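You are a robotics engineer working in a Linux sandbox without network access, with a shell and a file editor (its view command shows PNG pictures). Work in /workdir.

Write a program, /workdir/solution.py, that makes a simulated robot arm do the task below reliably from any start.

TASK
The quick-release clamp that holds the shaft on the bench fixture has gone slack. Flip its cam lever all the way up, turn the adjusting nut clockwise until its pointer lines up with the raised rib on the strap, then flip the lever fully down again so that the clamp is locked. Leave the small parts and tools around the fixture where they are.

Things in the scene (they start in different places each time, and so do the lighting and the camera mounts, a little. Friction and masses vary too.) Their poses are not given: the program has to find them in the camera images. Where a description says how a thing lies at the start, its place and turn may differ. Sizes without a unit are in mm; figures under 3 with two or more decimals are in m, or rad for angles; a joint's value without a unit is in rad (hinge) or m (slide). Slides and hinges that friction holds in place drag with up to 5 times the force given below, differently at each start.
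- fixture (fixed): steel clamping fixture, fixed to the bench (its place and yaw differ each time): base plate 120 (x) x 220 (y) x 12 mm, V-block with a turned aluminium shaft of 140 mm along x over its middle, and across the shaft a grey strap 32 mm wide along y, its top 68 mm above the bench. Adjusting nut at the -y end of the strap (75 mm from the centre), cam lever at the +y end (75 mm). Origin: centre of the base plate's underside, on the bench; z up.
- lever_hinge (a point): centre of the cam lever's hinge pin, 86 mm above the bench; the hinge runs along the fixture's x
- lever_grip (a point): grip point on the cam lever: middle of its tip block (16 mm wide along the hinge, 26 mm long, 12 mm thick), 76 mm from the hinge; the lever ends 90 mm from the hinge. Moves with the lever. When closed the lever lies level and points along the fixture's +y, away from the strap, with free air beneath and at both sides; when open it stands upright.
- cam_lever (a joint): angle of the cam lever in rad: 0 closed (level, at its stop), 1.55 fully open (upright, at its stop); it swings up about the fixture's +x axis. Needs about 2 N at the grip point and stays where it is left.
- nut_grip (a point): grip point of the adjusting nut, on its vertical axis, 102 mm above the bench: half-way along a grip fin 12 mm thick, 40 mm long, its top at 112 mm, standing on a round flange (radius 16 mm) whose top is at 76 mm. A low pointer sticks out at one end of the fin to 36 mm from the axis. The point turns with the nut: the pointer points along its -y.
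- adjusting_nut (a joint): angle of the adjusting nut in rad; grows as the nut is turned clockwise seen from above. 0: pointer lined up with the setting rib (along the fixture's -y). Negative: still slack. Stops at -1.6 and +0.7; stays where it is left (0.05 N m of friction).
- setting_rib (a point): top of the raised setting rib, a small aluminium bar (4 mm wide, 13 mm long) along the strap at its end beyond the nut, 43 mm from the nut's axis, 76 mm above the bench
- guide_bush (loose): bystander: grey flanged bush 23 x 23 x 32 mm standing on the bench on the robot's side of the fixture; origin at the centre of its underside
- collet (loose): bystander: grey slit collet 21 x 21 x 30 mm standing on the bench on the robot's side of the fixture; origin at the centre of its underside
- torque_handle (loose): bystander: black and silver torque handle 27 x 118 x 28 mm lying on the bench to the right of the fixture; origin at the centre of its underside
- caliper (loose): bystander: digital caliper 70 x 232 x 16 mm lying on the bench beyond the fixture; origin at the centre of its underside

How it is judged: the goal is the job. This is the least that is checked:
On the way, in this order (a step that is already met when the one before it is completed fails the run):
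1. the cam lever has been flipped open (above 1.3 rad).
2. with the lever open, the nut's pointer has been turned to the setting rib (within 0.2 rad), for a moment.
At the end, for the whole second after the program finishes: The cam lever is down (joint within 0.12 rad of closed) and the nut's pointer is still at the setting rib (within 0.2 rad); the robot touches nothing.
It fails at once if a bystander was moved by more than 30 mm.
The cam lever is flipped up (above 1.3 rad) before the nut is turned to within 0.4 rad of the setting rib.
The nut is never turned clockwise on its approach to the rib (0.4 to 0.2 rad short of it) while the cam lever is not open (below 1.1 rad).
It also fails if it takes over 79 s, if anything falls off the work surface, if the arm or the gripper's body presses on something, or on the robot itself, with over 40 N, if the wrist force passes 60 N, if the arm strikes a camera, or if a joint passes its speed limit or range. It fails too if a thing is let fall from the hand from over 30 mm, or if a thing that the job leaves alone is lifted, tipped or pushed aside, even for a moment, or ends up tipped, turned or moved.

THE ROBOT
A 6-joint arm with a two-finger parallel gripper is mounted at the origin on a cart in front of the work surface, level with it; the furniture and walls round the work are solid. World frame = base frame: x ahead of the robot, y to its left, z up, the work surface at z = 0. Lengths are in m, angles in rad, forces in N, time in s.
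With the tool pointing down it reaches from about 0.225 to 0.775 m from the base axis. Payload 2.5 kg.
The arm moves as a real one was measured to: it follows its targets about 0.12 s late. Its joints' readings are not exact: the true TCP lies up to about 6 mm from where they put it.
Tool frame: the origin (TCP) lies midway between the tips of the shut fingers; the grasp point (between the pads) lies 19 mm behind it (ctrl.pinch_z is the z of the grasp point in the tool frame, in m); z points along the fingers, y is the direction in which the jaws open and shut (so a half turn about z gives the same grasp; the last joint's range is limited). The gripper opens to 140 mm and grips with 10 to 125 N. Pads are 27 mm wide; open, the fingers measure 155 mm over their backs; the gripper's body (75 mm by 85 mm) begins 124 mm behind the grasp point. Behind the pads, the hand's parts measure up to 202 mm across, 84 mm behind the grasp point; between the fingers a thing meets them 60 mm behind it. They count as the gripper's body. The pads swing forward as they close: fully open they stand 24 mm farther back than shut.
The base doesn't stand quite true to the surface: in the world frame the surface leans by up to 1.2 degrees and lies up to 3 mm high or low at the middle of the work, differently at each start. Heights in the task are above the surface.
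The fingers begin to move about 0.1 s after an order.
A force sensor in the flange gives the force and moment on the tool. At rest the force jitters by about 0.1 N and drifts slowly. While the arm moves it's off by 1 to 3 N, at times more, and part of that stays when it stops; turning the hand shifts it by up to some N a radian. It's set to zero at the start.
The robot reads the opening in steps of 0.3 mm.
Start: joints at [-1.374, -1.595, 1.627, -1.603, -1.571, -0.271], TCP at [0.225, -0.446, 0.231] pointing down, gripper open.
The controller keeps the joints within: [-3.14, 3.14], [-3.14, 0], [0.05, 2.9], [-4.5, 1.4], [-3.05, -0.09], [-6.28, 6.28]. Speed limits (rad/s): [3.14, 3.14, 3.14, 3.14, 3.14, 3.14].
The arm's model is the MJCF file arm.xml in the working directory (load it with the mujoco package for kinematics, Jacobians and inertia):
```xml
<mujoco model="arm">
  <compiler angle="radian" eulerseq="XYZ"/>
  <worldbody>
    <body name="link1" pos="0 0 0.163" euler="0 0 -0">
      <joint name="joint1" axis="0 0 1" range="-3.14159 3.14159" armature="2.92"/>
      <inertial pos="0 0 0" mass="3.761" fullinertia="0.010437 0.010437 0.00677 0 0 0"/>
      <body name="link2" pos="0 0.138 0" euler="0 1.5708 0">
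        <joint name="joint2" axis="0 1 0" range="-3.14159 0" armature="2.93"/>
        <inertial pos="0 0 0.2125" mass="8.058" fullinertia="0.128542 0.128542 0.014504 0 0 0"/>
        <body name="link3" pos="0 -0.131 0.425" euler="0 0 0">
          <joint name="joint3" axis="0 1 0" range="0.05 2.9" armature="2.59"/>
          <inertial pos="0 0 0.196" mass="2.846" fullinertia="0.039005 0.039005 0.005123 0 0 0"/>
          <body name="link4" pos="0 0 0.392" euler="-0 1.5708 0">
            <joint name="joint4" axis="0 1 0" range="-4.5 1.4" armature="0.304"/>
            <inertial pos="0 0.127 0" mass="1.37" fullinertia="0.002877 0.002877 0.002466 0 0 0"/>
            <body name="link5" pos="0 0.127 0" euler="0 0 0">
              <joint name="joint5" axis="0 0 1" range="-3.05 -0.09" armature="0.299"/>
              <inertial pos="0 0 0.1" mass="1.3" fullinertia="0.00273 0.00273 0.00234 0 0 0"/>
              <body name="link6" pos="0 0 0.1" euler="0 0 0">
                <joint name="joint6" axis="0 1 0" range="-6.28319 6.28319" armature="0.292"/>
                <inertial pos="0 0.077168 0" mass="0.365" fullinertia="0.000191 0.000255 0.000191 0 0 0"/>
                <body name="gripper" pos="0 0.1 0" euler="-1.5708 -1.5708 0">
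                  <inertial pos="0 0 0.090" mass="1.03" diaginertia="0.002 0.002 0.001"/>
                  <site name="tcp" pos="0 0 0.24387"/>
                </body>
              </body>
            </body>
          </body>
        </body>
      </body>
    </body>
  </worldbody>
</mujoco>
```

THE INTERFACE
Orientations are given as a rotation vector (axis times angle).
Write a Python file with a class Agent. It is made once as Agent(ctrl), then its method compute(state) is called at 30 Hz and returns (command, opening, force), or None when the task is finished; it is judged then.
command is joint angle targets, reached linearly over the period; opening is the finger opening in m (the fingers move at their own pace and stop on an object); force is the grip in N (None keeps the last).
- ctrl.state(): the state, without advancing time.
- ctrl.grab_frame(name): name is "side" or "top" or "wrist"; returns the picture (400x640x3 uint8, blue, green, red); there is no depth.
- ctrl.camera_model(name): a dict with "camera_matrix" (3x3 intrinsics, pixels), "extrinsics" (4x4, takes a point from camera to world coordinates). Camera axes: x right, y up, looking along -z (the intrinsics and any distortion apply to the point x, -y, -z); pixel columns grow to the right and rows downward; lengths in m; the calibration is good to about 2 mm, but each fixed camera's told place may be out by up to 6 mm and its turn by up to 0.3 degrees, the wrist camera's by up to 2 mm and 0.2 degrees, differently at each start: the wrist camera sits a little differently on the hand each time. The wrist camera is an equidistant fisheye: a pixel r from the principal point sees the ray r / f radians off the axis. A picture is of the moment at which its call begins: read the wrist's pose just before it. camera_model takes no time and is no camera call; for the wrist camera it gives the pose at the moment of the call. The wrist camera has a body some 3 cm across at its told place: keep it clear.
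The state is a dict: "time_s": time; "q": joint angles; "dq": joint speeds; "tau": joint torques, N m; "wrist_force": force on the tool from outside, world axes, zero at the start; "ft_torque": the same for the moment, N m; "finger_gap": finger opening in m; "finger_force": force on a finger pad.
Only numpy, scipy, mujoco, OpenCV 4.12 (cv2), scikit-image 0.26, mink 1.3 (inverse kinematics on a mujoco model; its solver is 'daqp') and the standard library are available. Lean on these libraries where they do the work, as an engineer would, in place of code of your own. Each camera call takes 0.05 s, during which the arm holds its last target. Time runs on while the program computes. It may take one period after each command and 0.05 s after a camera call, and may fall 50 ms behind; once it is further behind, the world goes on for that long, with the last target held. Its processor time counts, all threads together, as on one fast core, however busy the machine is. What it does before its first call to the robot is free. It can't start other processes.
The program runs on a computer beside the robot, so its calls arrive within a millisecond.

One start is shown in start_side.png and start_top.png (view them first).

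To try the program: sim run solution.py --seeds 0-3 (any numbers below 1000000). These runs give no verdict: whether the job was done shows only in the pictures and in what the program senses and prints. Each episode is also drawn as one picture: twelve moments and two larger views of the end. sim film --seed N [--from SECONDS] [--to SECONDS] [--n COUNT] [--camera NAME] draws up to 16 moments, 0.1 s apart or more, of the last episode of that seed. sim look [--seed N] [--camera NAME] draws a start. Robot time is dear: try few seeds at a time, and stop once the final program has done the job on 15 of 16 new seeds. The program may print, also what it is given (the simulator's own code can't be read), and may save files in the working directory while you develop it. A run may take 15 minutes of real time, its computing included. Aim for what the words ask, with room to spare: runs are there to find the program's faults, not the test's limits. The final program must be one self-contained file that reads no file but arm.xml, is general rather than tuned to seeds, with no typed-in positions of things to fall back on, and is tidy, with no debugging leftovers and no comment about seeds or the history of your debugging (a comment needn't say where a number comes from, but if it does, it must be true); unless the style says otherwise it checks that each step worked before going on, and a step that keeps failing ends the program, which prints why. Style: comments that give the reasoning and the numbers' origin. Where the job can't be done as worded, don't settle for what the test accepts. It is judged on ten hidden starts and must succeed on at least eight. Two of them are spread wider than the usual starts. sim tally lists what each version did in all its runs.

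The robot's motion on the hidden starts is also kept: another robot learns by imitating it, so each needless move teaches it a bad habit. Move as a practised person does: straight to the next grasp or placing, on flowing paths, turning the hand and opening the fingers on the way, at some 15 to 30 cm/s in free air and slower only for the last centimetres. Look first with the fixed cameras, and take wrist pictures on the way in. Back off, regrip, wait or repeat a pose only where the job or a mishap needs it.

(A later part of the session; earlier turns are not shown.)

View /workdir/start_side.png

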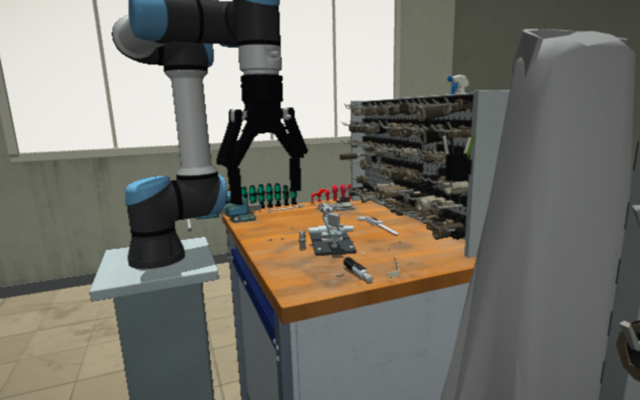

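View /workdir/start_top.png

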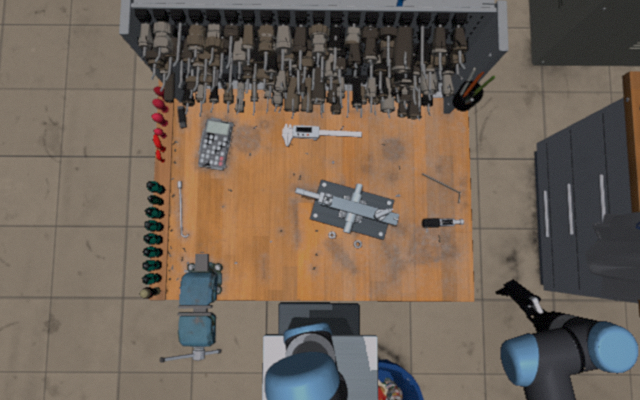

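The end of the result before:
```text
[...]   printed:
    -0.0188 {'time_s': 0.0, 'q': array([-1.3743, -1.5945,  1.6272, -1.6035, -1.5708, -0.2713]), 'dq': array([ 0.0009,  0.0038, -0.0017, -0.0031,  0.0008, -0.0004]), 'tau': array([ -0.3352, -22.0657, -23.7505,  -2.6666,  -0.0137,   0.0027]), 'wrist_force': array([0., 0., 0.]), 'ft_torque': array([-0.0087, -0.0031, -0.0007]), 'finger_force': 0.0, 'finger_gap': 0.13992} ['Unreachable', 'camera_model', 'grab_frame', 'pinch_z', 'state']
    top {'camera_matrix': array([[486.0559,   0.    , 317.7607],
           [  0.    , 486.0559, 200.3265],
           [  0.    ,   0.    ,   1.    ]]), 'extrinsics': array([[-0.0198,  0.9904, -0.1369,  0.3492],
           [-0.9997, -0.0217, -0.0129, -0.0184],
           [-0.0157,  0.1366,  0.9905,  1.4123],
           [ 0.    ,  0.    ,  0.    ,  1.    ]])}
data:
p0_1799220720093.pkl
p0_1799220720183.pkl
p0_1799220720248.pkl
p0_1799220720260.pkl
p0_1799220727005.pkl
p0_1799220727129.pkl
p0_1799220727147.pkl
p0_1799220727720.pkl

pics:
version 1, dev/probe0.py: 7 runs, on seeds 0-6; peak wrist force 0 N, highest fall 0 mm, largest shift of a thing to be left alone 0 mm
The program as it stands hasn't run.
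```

```bash
cd /workdir; cat > dev/m.py <<'E'
import pickle,glob,cv2,numpy as np
T=[];S=[]
for f in sorted(glob.glob('data/p0_*')):
    d=pickle.load(open(f,'rb'))
    T.append(cv2.resize(d['top'][1][110:290,230:450],None,fx=2.2,fy=2.2,interpolation=cv2.INTER_CUBIC))
    S.append(cv2.resize(d['side'][1][170:290,260:420],(484,363),interpolation=cv2.INTER_CUBIC))
cv2.imwrite('data/t.png',np.vstack([np.hstack(T[:4]),np.hstack(T[4:])]))
cv2.imwrite('data/s.png',np.vstack([np.hstack(S[:4]),np.hstack(S[4:])]))
cv2.imwrite('data/w.png',d['wrist'][1])
E
python dev/m.py
```

View /workdir/data/t.png

View /workdir/data/s.png

View /workdir/data/w.png

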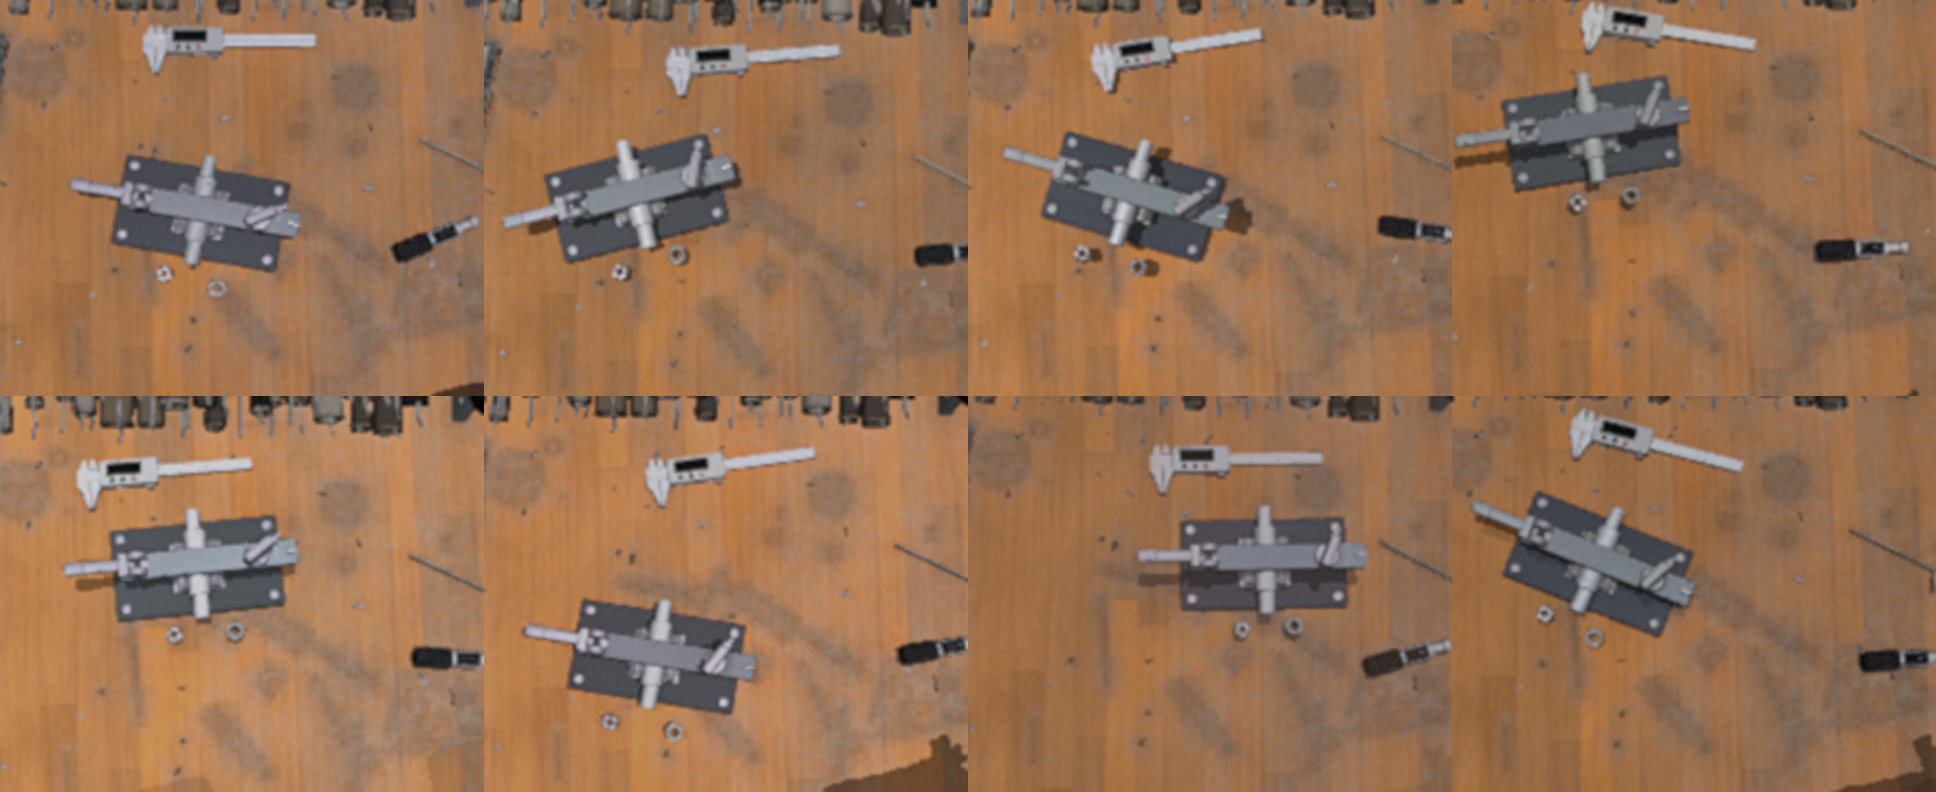

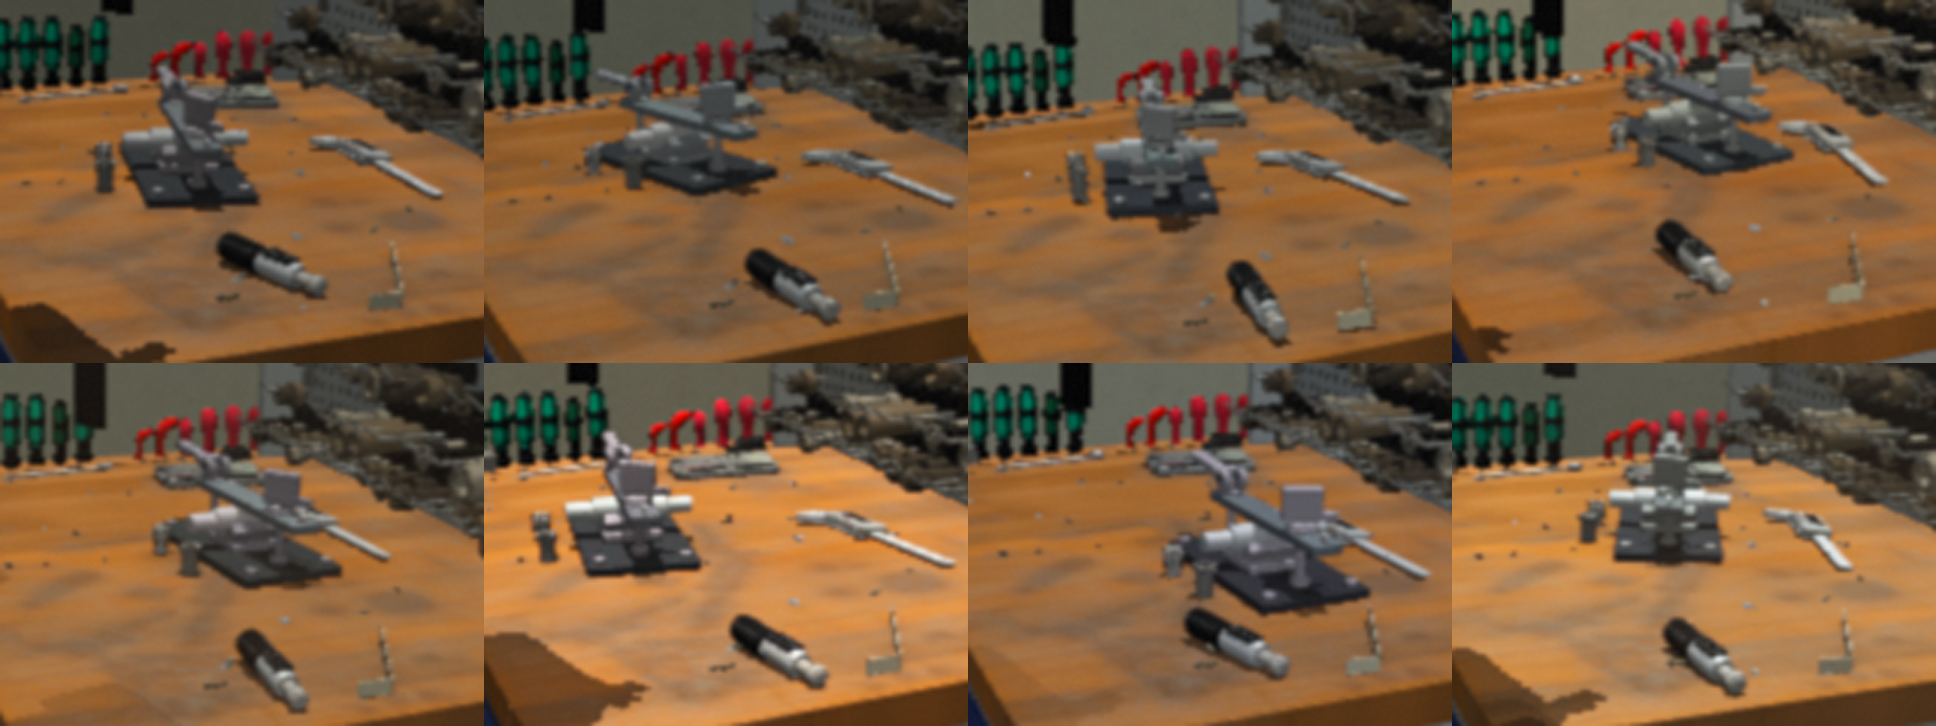

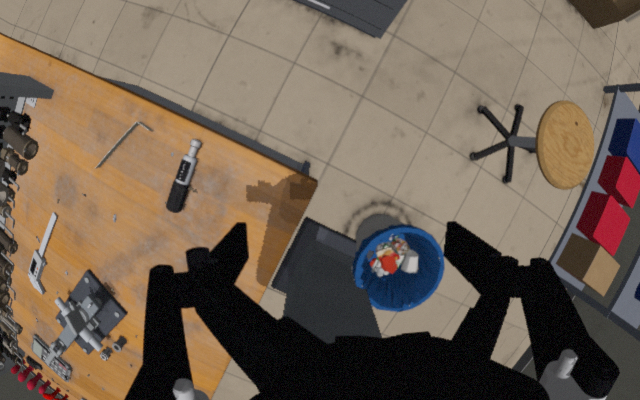

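```bash
cd /workdir; cat > dev/base.py <<'E'
import numpy as np, cv2, mujoco, time, pickle
from scipy.spatial.transform import Rotation as Rot
class Arm:
    def __init__(s):
        s.m=mujoco.MjModel.from_xml_path('arm.xml'); s.d=mujoco.MjData(s.m)
    def fk(s,q):
        s.d.qpos[:]=q; mujoco.mj_kinematics(s.m,s.d)
        return s.d.site_xpos[0].copy(), s.d.site_xmat[0].reshape(3,3).copy()
    def ik(s,p,R,q):
        q=q.copy(); J=np.zeros((6,6))
        for _ in range(30):
            p0,R0=s.fk(q); e=np.r_[p-p0,Rot.from_matrix(R@R0.T).as_rotvec()]
            if abs(e).max()<1e-6: break
            mujoco.mj_comPos(s.m,s.d); mujoco.mj_jacSite(s.m,s.d,J[:3],J[3:],0)
            q+=np.clip(np.linalg.solve(J,e),-.3,.3)
        return q
def project(cam,P,fish):
    E=cam['extrinsics'];K=cam['camera_matrix']
    c=(P-E[:3,3])@E[:3,:3]*[1,-1,-1]
    if fish:
        r=np.hypot(c[...,0],c[...,1])+1e-12; k=np.arctan2(r,c[...,2])/r
    else: k=1/c[...,2]
    return c[...,:2]*k[...,None]*K[0,0]+K[:2,2]
def coarse(cam,img):
    px=.003
    xs=np.arange(.2,.8,px); ys=np.arange(-.45,.45,px)
    X,Y=np.meshgrid(xs,ys,indexing='ij')
    uv=project(cam,np.dstack([X,Y,0*X+.012]),False).astype(np.float32)
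    o=cv2.remap(img,uv[...,0],uv[...,1],cv2.INTER_LINEAR).astype(np.float32)
    grey=((o[...,2]-o[...,0])/(o[...,2]+o[...,0]+1)<.17).astype(np.uint8)
    op=cv2.morphologyEx(grey,cv2.MORPH_OPEN,cv2.getStructuringElement(cv2.MORPH_ELLIPSE,(25,25)))
    best=None
    for c in cv2.findContours(op,cv2.RETR_EXTERNAL,cv2.CHAIN_APPROX_NONE)[0]:
        (u,v),(w,h),a=cv2.minAreaRect(c)
        if w<h: w,h,a=h,w,a-90
        e=abs(w*px-.22)+abs(h*px-.12)
        if best is None or e<best[0]: best=(e,xs[0]+v*px,ys[0]+u*px,-np.radians((a+90)%180-90))
    return best
E
cat > dev/t.py <<'E'
from base import *
import glob
np.set_printoptions(precision=4,suppress=True)
for f in sorted(glob.glob('data/p0_*')):
    d=pickle.load(open(f,'rb')); print(np.array(coarse(*d['top'])))
p,R=Arm().fk(d['st']['q']);E=d['wrist'][0]['extrinsics'];print(p,R,R.T@(E[:3,3]-p),R.T@E[:3,:3])
E
python dev/t.py
cat dev/base.py > dev/probe1.py; cat >> dev/probe1.py <<'E'
class Agent:
    def __init__(s,c):
        s.c=c; s.a=Arm(); s.g=s.run()
    def compute(s,st):
        s.st=st; return next(s.g,None)
    def shot(s,tag):
        st=s.c.state(); cam=s.c.camera_model('wrist'); s.log.append((tag,st,cam,s.c.grab_frame('wrist')))
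    def run(s):
        c=s.c; s.log=[]
        top=(c.camera_model('top'),c.grab_frame('top'))
        _,x,y,yaw=coarse(*top); F=Rot.from_euler('z',yaw).as_matrix(); o=np.array([x,y,0])
        q=s.st['q'].copy()
        p,R=s.a.fk(q); sg=np.sign((R.T@(c.camera_model('wrist')['extrinsics'][:3,3]-p))[0])
        D=np.array([[0,-sg,0],[-sg,0,0],[0,0,-1.]])
        def ori(tilt,z): return F@Rot.from_euler('z',z).as_matrix()@Rot.from_euler('x',tilt).as_matrix()@D
        for P,t,z,T in [((0,-.02,.2),0,0,2.5),((0,.06,.17),-.5,0,1.5),((0,.18,.125),-.78,0,1.5),((0,.13,.125),0,0,1.5),((0,0.03,.15),.75,0,2),((0,-.075,.16),0,0,1.5),((0,-.075,.14),0,1.2,1.5),((0,0,.17),.5,1.57,1.5),((0,.1,.15),.5,1.57,1.2)]:
            q1=s.a.ik(o+F@P,ori(t,z),q); n=int(T*30)
            for i in range(n):
                u=(i+1)/n; u=u*u*(3-2*u)
                yield q+(q1-q)*u,.05,10
                if i==int(n*.7): s.shot('mv')
            q=q1
            for i in range(10): yield q,.05,10
            s.shot('still'); print(q.round(2),s.st['wrist_force'].round(1))
        pickle.dump((top,(x,y,yaw),s.log),open('data/p1_%.3f.pkl'%x,'wb'))
E
```

```text
[ 0.0112  0.513  -0.0086 -0.1974]
[0.0096 0.5556 0.0685 0.2235]
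[ 0.0087  0.542   0.0407 -0.2838]
[0.0047 0.6066 0.0655 0.1651]
[ 0.0062  0.5918 -0.0155  0.04  ]
[ 0.0053  0.4631  0.0272 -0.1974]
[ 0.008  0.575 -0.141 -0.   ]
[ 0.0135  0.5702  0.0397 -0.4424]
[ 0.2255 -0.4463  0.2312] [[ 0.4509 -0.8926 -0.    ]
 [-0.8926 -0.4509  0.    ]
 [-0.      0.     -1.    ]] [ 0.0697 -0.0212 -0.2227] [[-0.0004  0.9771  0.2129]
 [ 1.      0.0005 -0.0002]
 [-0.0003  0.2129 -0.9771]]
```

```bash
cd /workdir; sed -i 's/((0,0,.17),.5,1.57,1.5),((0,.1,.15),.5,1.57,1.2)/((-.05,-.05,.15),.8,-1.57,2.8),((-.05,.1,.13),.8,-1.57,1.2)/' dev/probe1.py; sim run dev/probe1.py --seeds 0; cat > dev/m.py <<'E'
import pickle,glob,cv2,numpy as np
top,c,log=pickle.load(open(sorted(glob.glob('data/p1_*'))[0],'rb'))
I=[l[3] for l in log if l[0]=='still']
cv2.imwrite('data/w.png',np.vstack([np.hstack(I[i:i+3]) for i in (0,3,6)]))
E
python dev/m.py
```

View /workdir/data/w.png

```text
seed 0: ran (21.25 s)
  peaks (forces smoothed over 0.04 s; joint_speed as a share of its limit): {'wrist_N': 2.8, 'joint_speed': 0.43}
  printed:
    [-0.15 -1.44  1.54 -1.67 -1.57  1.19] [ 1.1 -0.6 -0.3]
    [ 0.28 -1.36  1.63 -1.8  -2.07  1.64] [ 0.9 -1.2 -1.9]
    [ 0.6  -1.1   1.46 -1.58 -2.28  2.08] [ 1.3 -1.6 -2.5]
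    [ 0.11 -1.4   1.7  -1.86 -1.57  1.46] [ 1.2 -0.2 -0.3]
    [-0.43 -1.24  1.53 -1.35 -1.    0.76] [ 0.8 -0.8  2.3]
    [-0.24 -1.4   1.6  -1.77 -1.57  1.1 ] [ 1.1 -0.3 -0.4]
    [-0.24 -1.39  1.64 -1.82 -1.57 -0.1 ] [-4.4 -1.4  0.2]
    [-0.66 -1.96  2.56 -2.75 -0.98  2.44] [ 3.1 -7.   2.8]
    [-0.14 -1.89  2.63 -3.08 -1.31  2.88] [ 2.5 -7.2  3. ]
seed 0 drawn, picture: /workdir/pics/film_9_0.png
1 run
```

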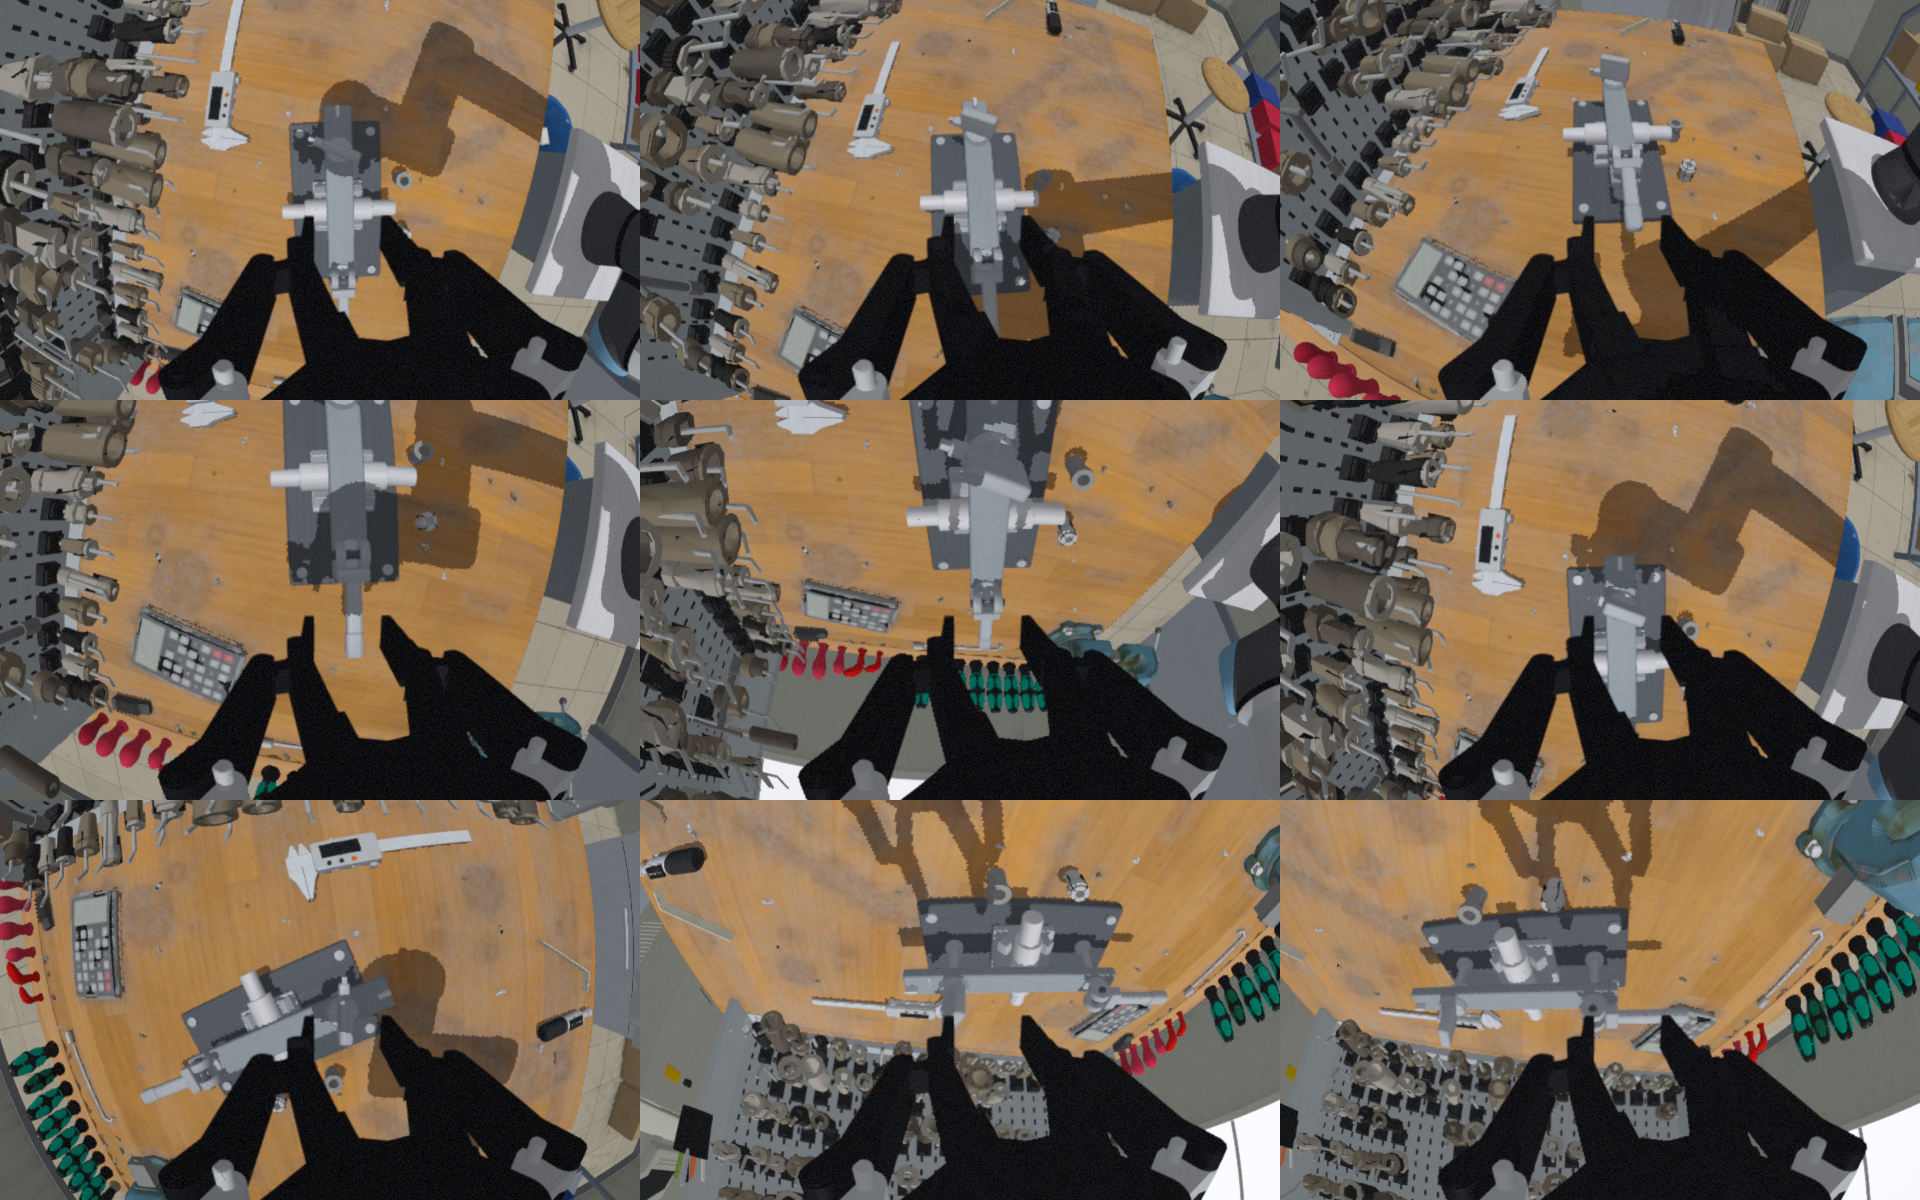

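```bash
cd /workdir; cat > dev/m.py <<'E'
from base import *
import glob
top,c,log=pickle.load(open(sorted(glob.glob('data/p1_*'))[0],'rb'))
F=Rot.from_euler('z',c[2]).as_matrix(); o=np.array([c[0],c[1],0])
def crop(l,P,r=48,k=5):
    u,v=project(l[2],o+F@P,True)
    im=cv2.getRectSubPix(l[3],(2*r,2*r),(float(round(u))+.5,float(round(v))+.5))
    return cv2.resize(cv2.convertScaleAbs(im,alpha=1.35),None,fx=k,fy=k,interpolation=cv2.INTER_CUBIC)
I=[crop(log[i],[0,-.085,.09]) for i in (0,1,2,3,5,9,10,11,12,13,15,17)]
cv2.imwrite('data/w.png',np.vstack([np.hstack(I[i:i+4]) for i in (0,4,8)]))
I=[crop(log[i],[0,.115,.086],60,4) for i in (4,5,6,7,9,13,15,17)]
cv2.imwrite('data/w2.png',np.vstack([np.hstack(I[i:i+4]) for i in (0,4)]))
E
python dev/m.py
```

View /workdir/data/w.png

View /workdir/data/w2.png

View /workdir/pics/film_9_0.png

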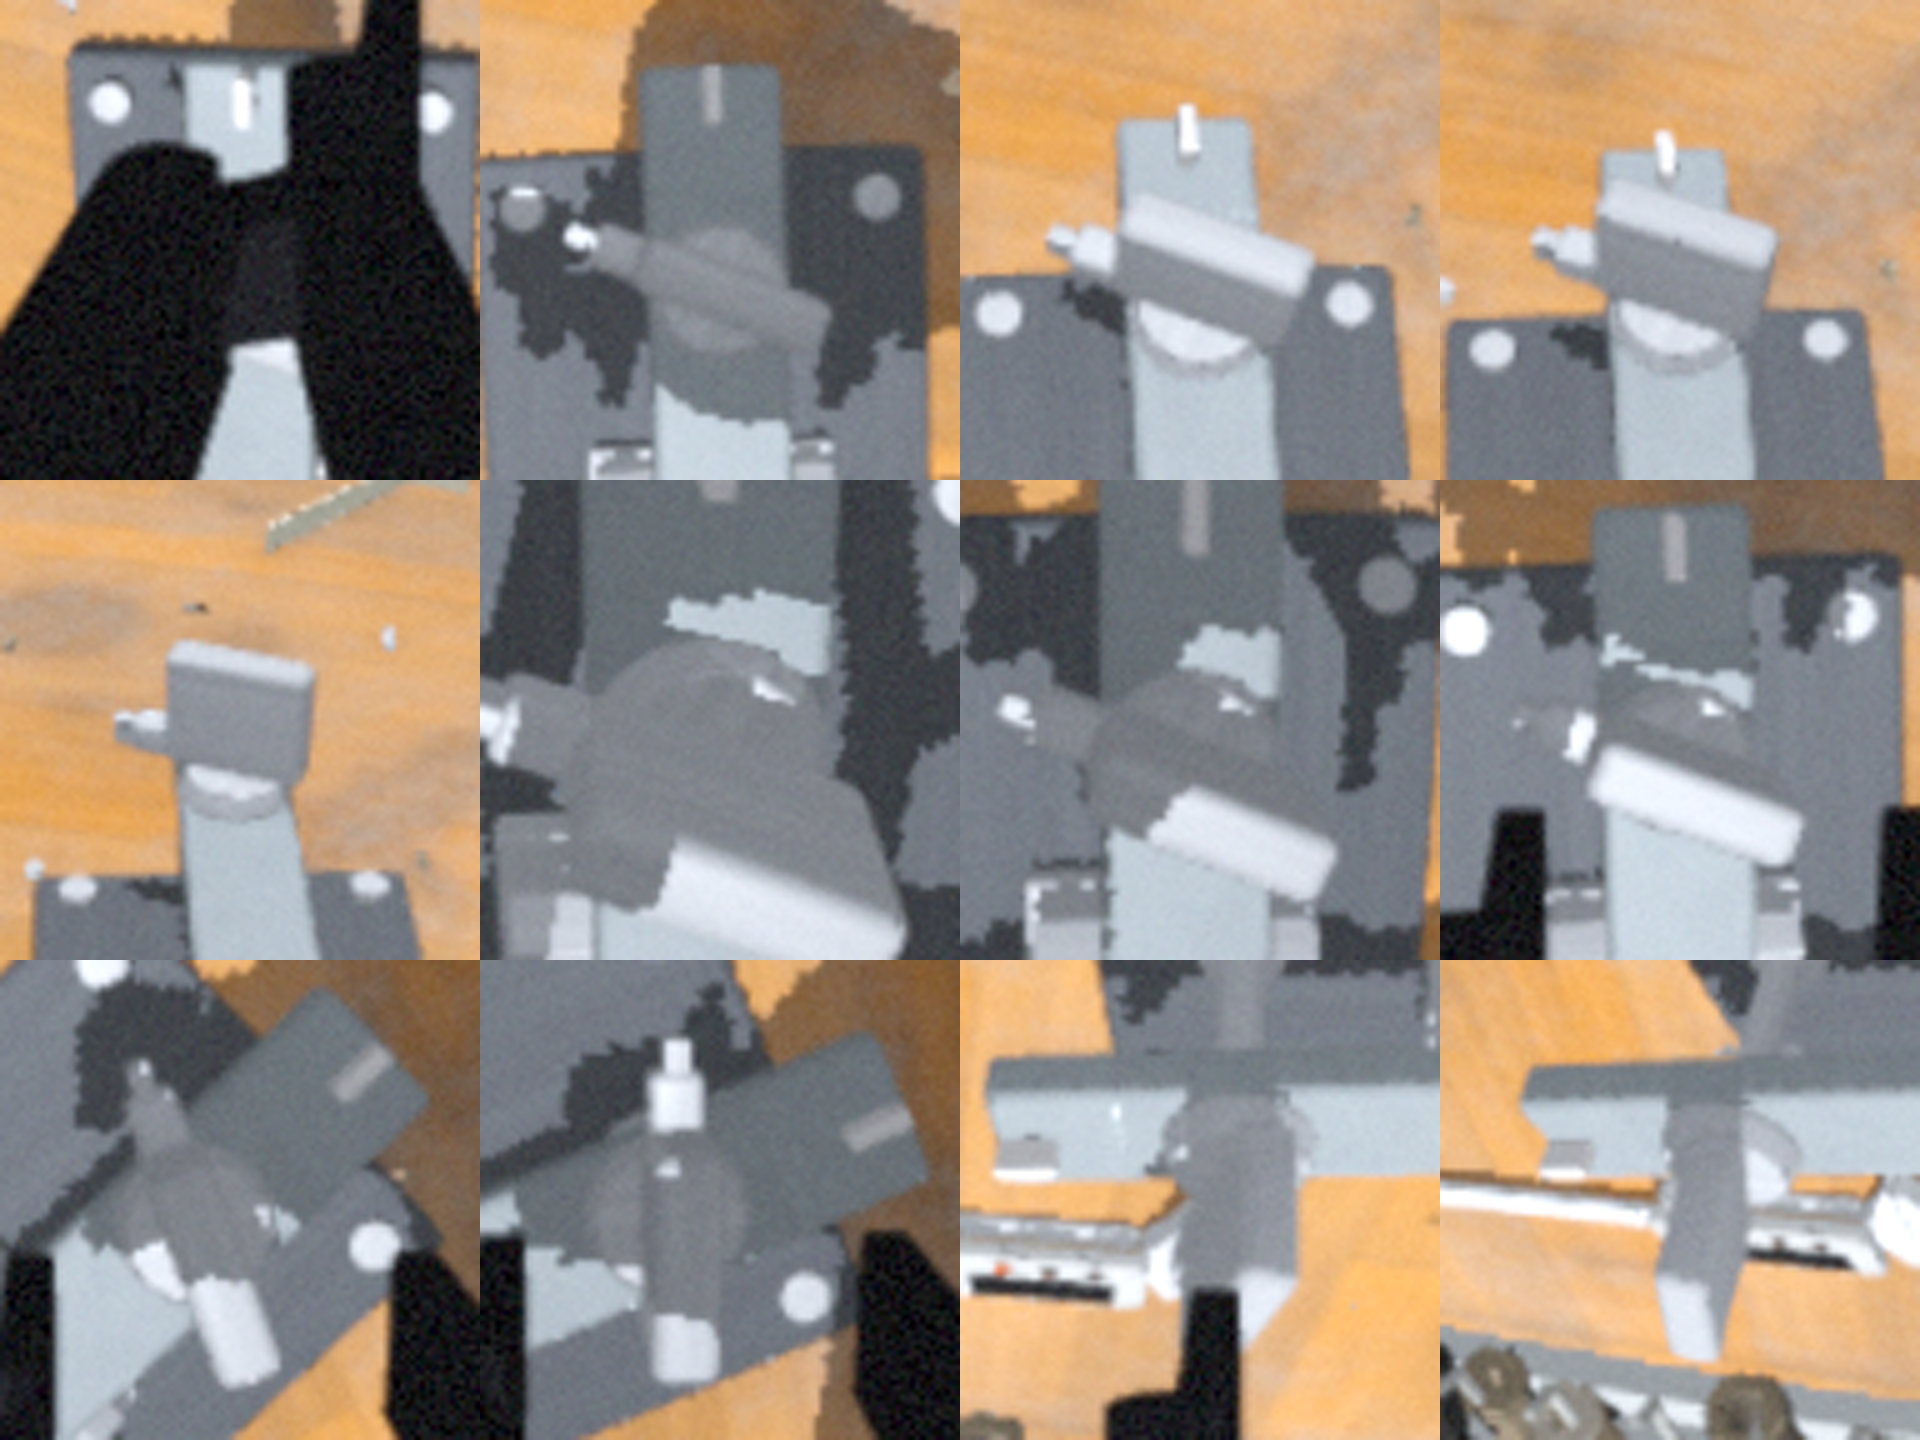

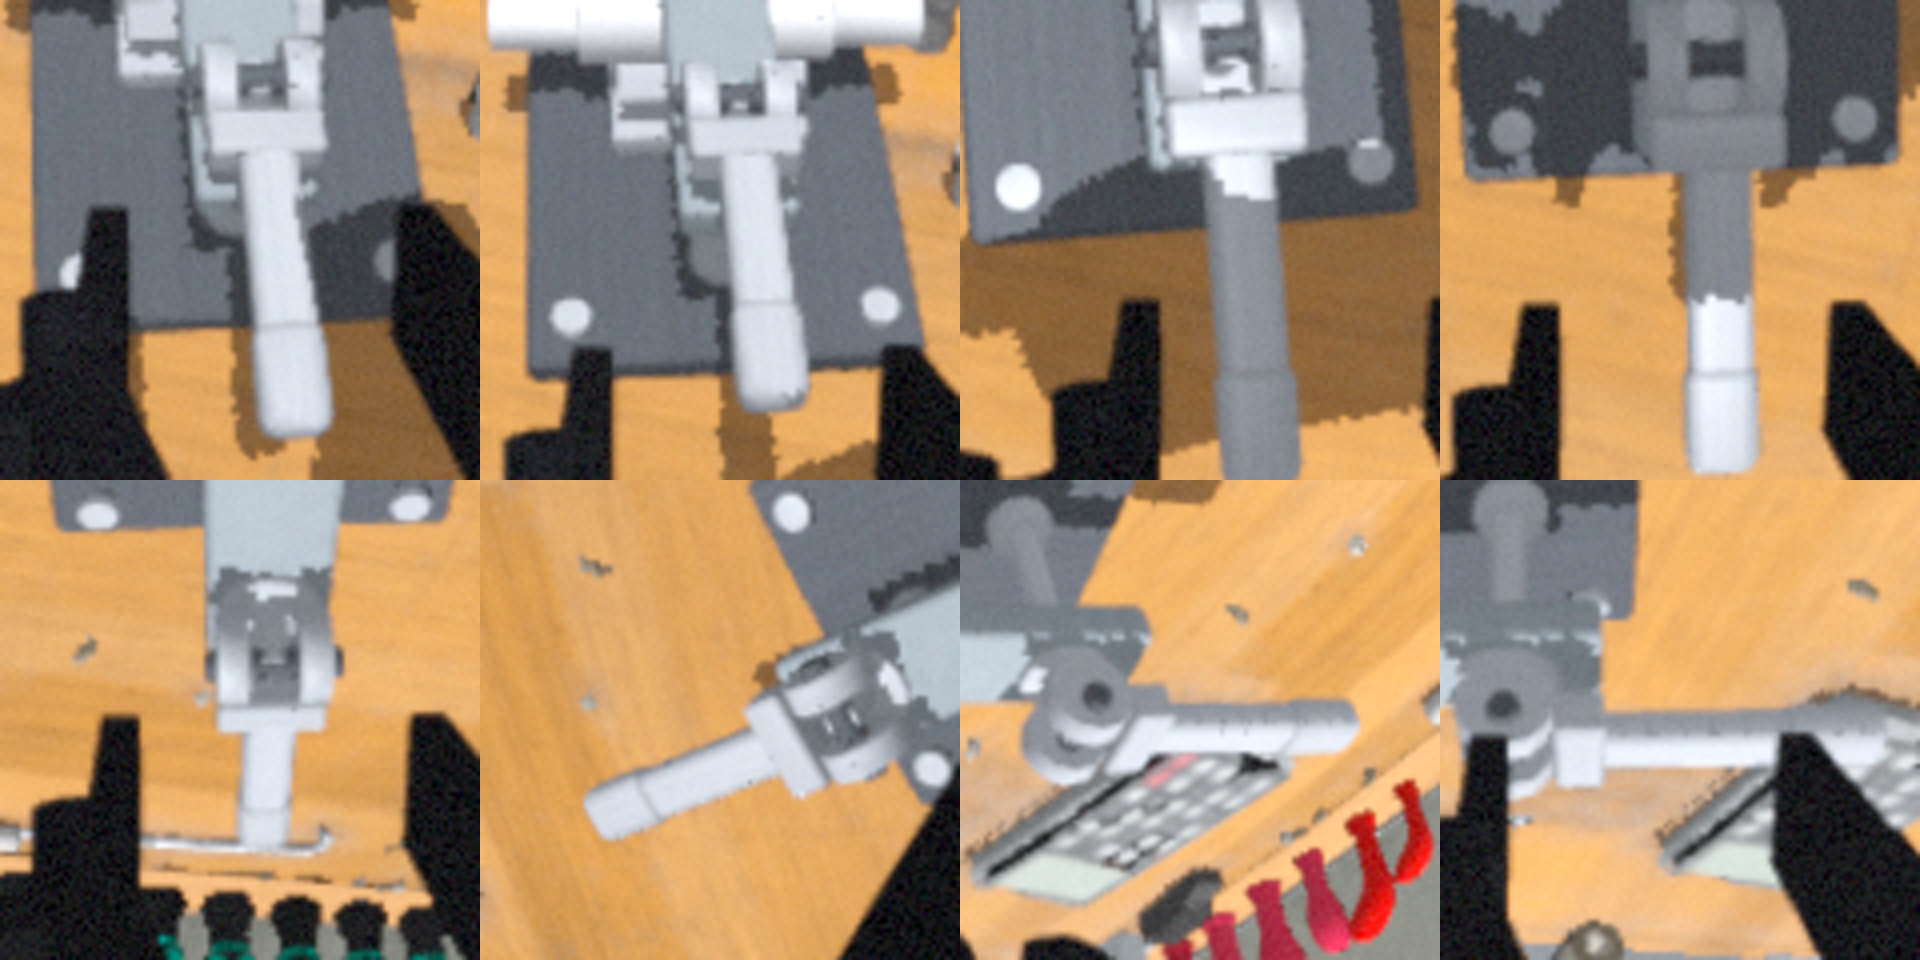

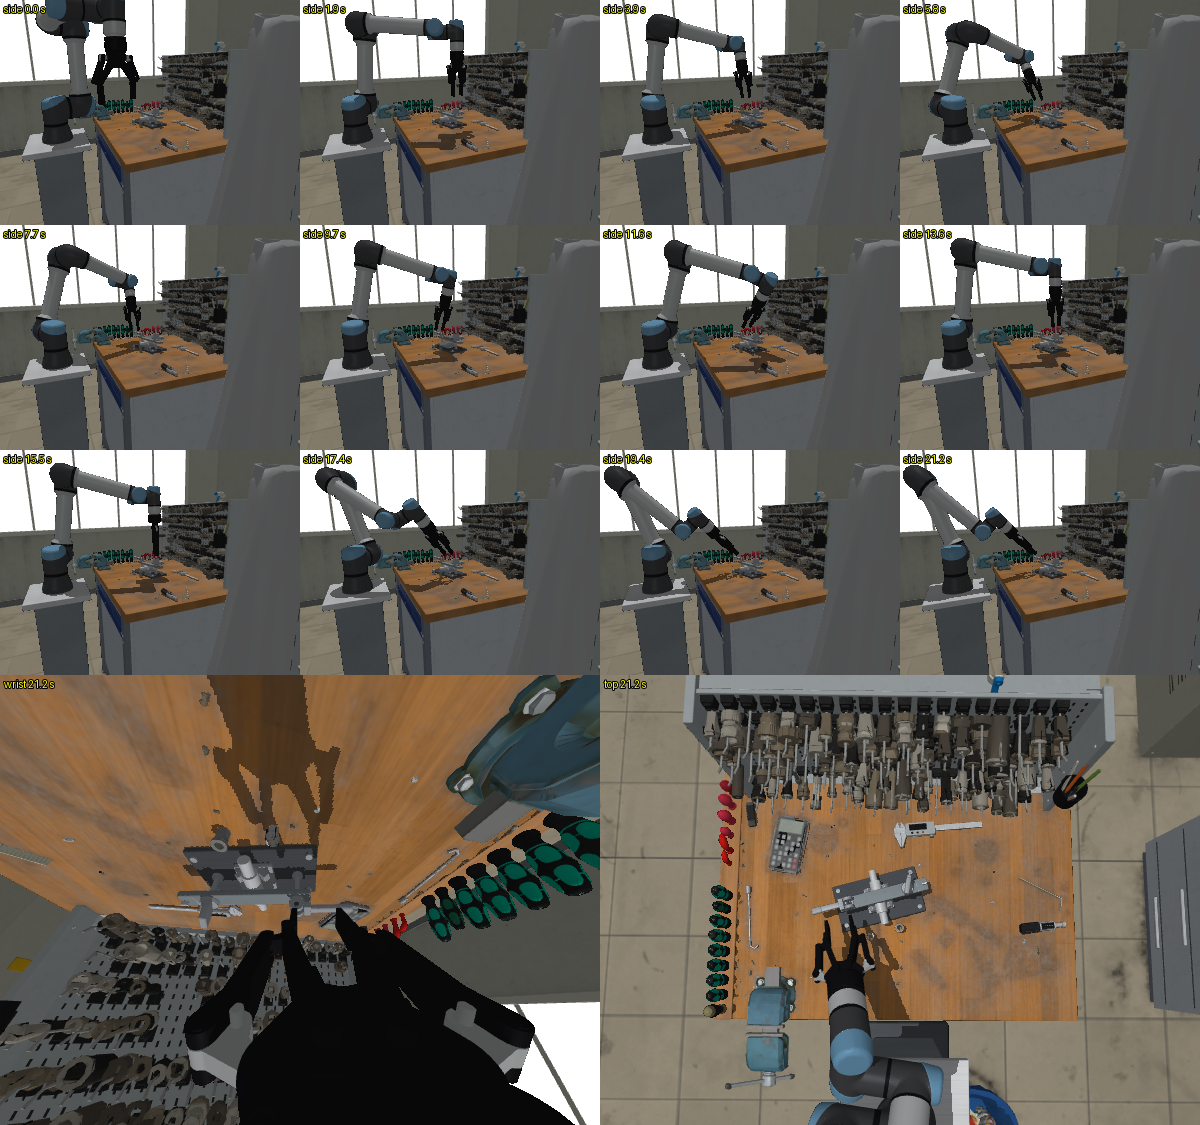

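```bash
cd /workdir; ls data; for s in $(seq 100 131); do sim look --seed $s --camera top; done | tail -3; ls pics | head -5; cat > dev/m.py <<'E'
from base import *
import glob
d=pickle.load(open(sorted(glob.glob('data/p0_*'))[0],'rb'))
# draw planes x=const on side and top pictures
out=[]
for n in ('side','top'):
    cam,im=d[n]; im=cv2.resize(im,None,fx=2.5,fy=2.5,interpolation=cv2.INTER_CUBIC)
    for x,col in((.75,(0,255,0)),(.8,(0,0,255)),(.85,(255,0,0))):
        for z in (0.1,.3):
            p=project(cam,np.array([[x,-.42,z],[x,.45,z]]),False)*2.5+.75
            cv2.line(im,*[tuple(int(a) for a in b) for b in p],col,1)
        for y in(-.42,.45):
            p=project(cam,np.array([[x,y,0],[x,y,.4]]),False)*2.5+.75
            cv2.line(im,*[tuple(int(a) for a in b) for b in p],col,1)
    out.append(im[100:750] if n=='side' else im[:650])
cv2.imwrite('data/w.png',np.vstack(out))
E
python dev/m.py
```

View /workdir/data/w.png

```text
p0_1799220720093.pkl
p0_1799220720183.pkl
p0_1799220720248.pkl
p0_1799220720260.pkl
p0_1799220727005.pkl
p0_1799220727129.pkl
p0_1799220727147.pkl
p0_1799220727720.pkl
p1_0.556.pkl
s.png
t.png
w.png
w2.png
picture: /workdir/pics/look_30.png
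picture: /workdir/pics/look_31.png
picture: /workdir/pics/look_32.png
film_9_0.png
look_1.png
look_10.png
look_11.png
look_12.png
```

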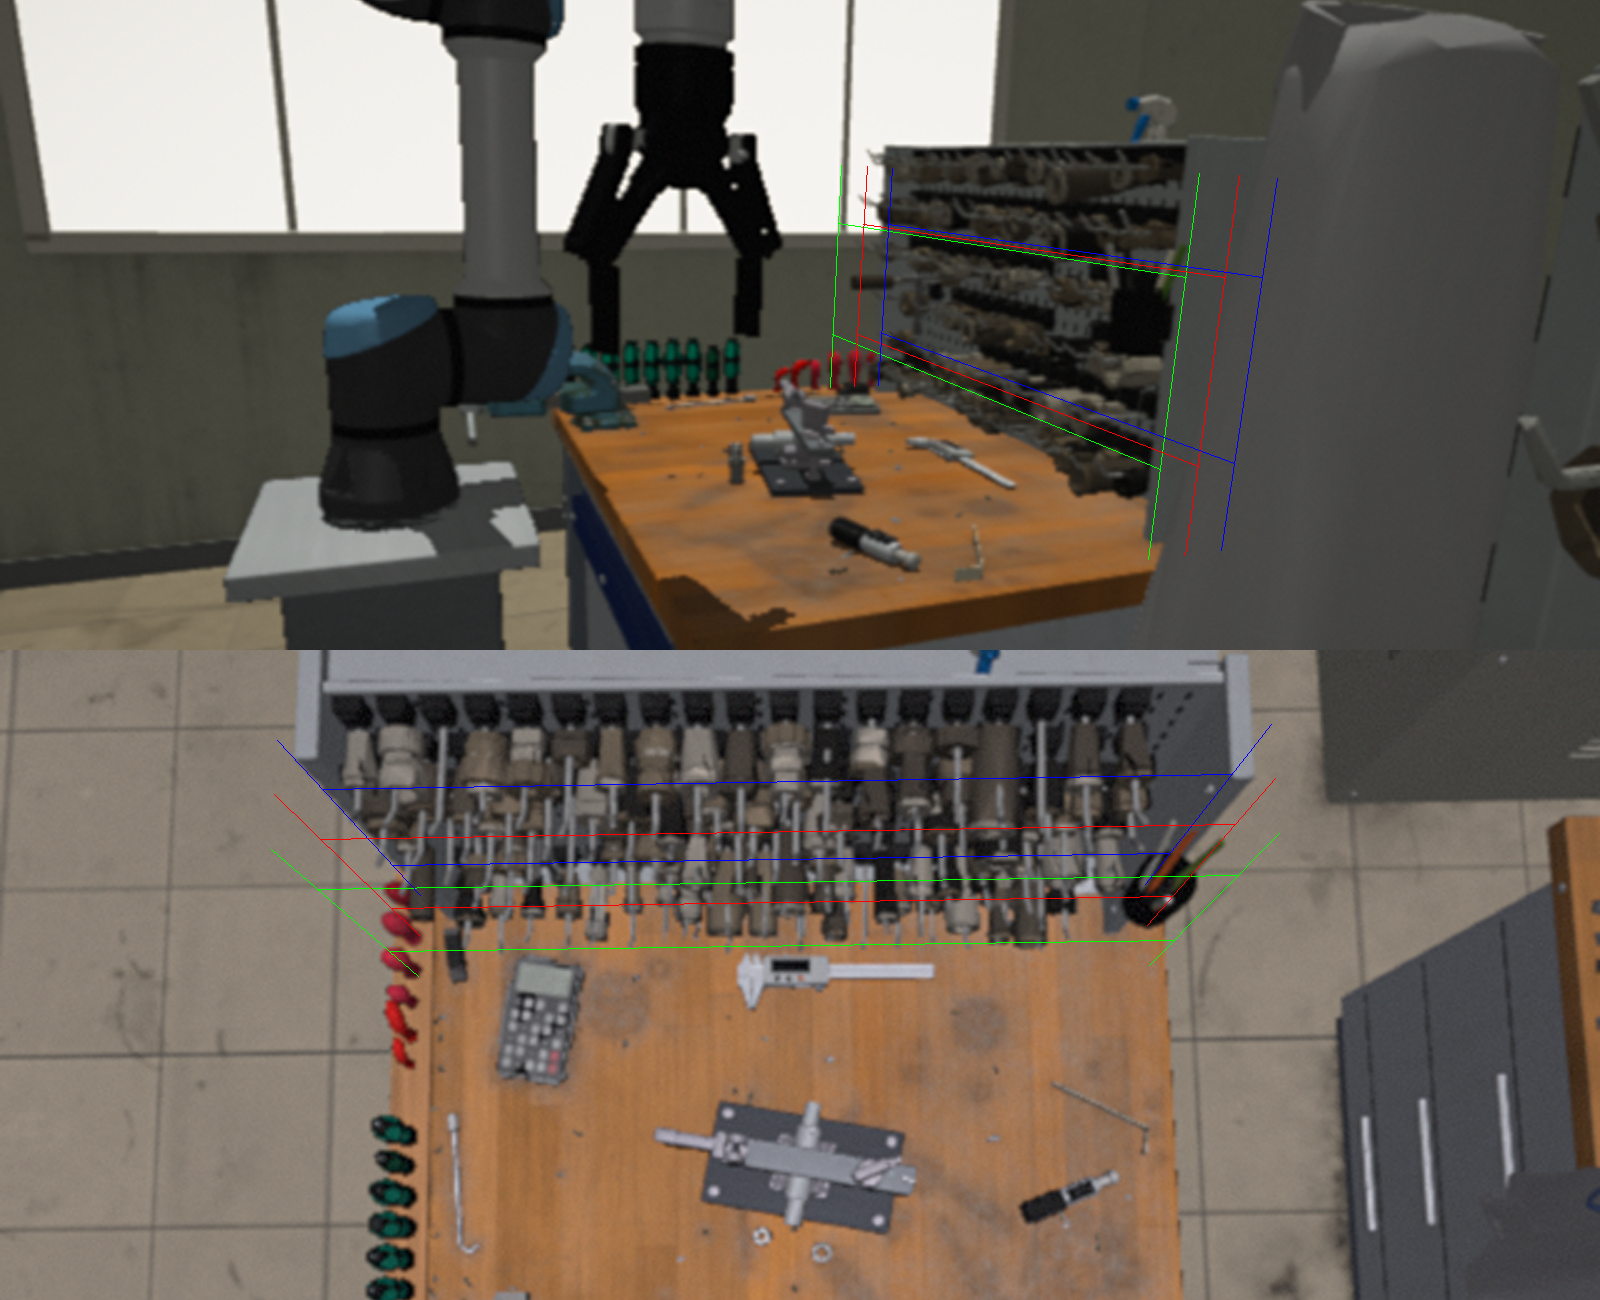

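```bash
cd /workdir; cat > dev/m.py <<'E'
from base import *
import glob
d=pickle.load(open(sorted(glob.glob('data/p0_*'))[0],'rb'))
I=[];A=[]
for i in range(1,33):
    im=cv2.imread(f'pics/look_{i}.png'); 
    if im.shape[0]!=400: im=cv2.resize(im,(640,400),interpolation=cv2.INTER_AREA)
    A.append(coarse(d['top'][0],im)); I.append(im[90:290,210:450])
np.set_printoptions(precision=3,suppress=True);A=np.array(A);print(A.min(0),A.max(0),A.std(0))
cv2.imwrite('data/w.png',np.vstack([np.hstack(I[i:i+8]) for i in range(0,32,8)]))
E
python dev/m.py
```

View /workdir/data/w.png

```text
[ 0.003  0.435 -0.16  -0.653] [0.019 0.639 0.136 0.661] [0.004 0.055 0.083 0.29 ]
```

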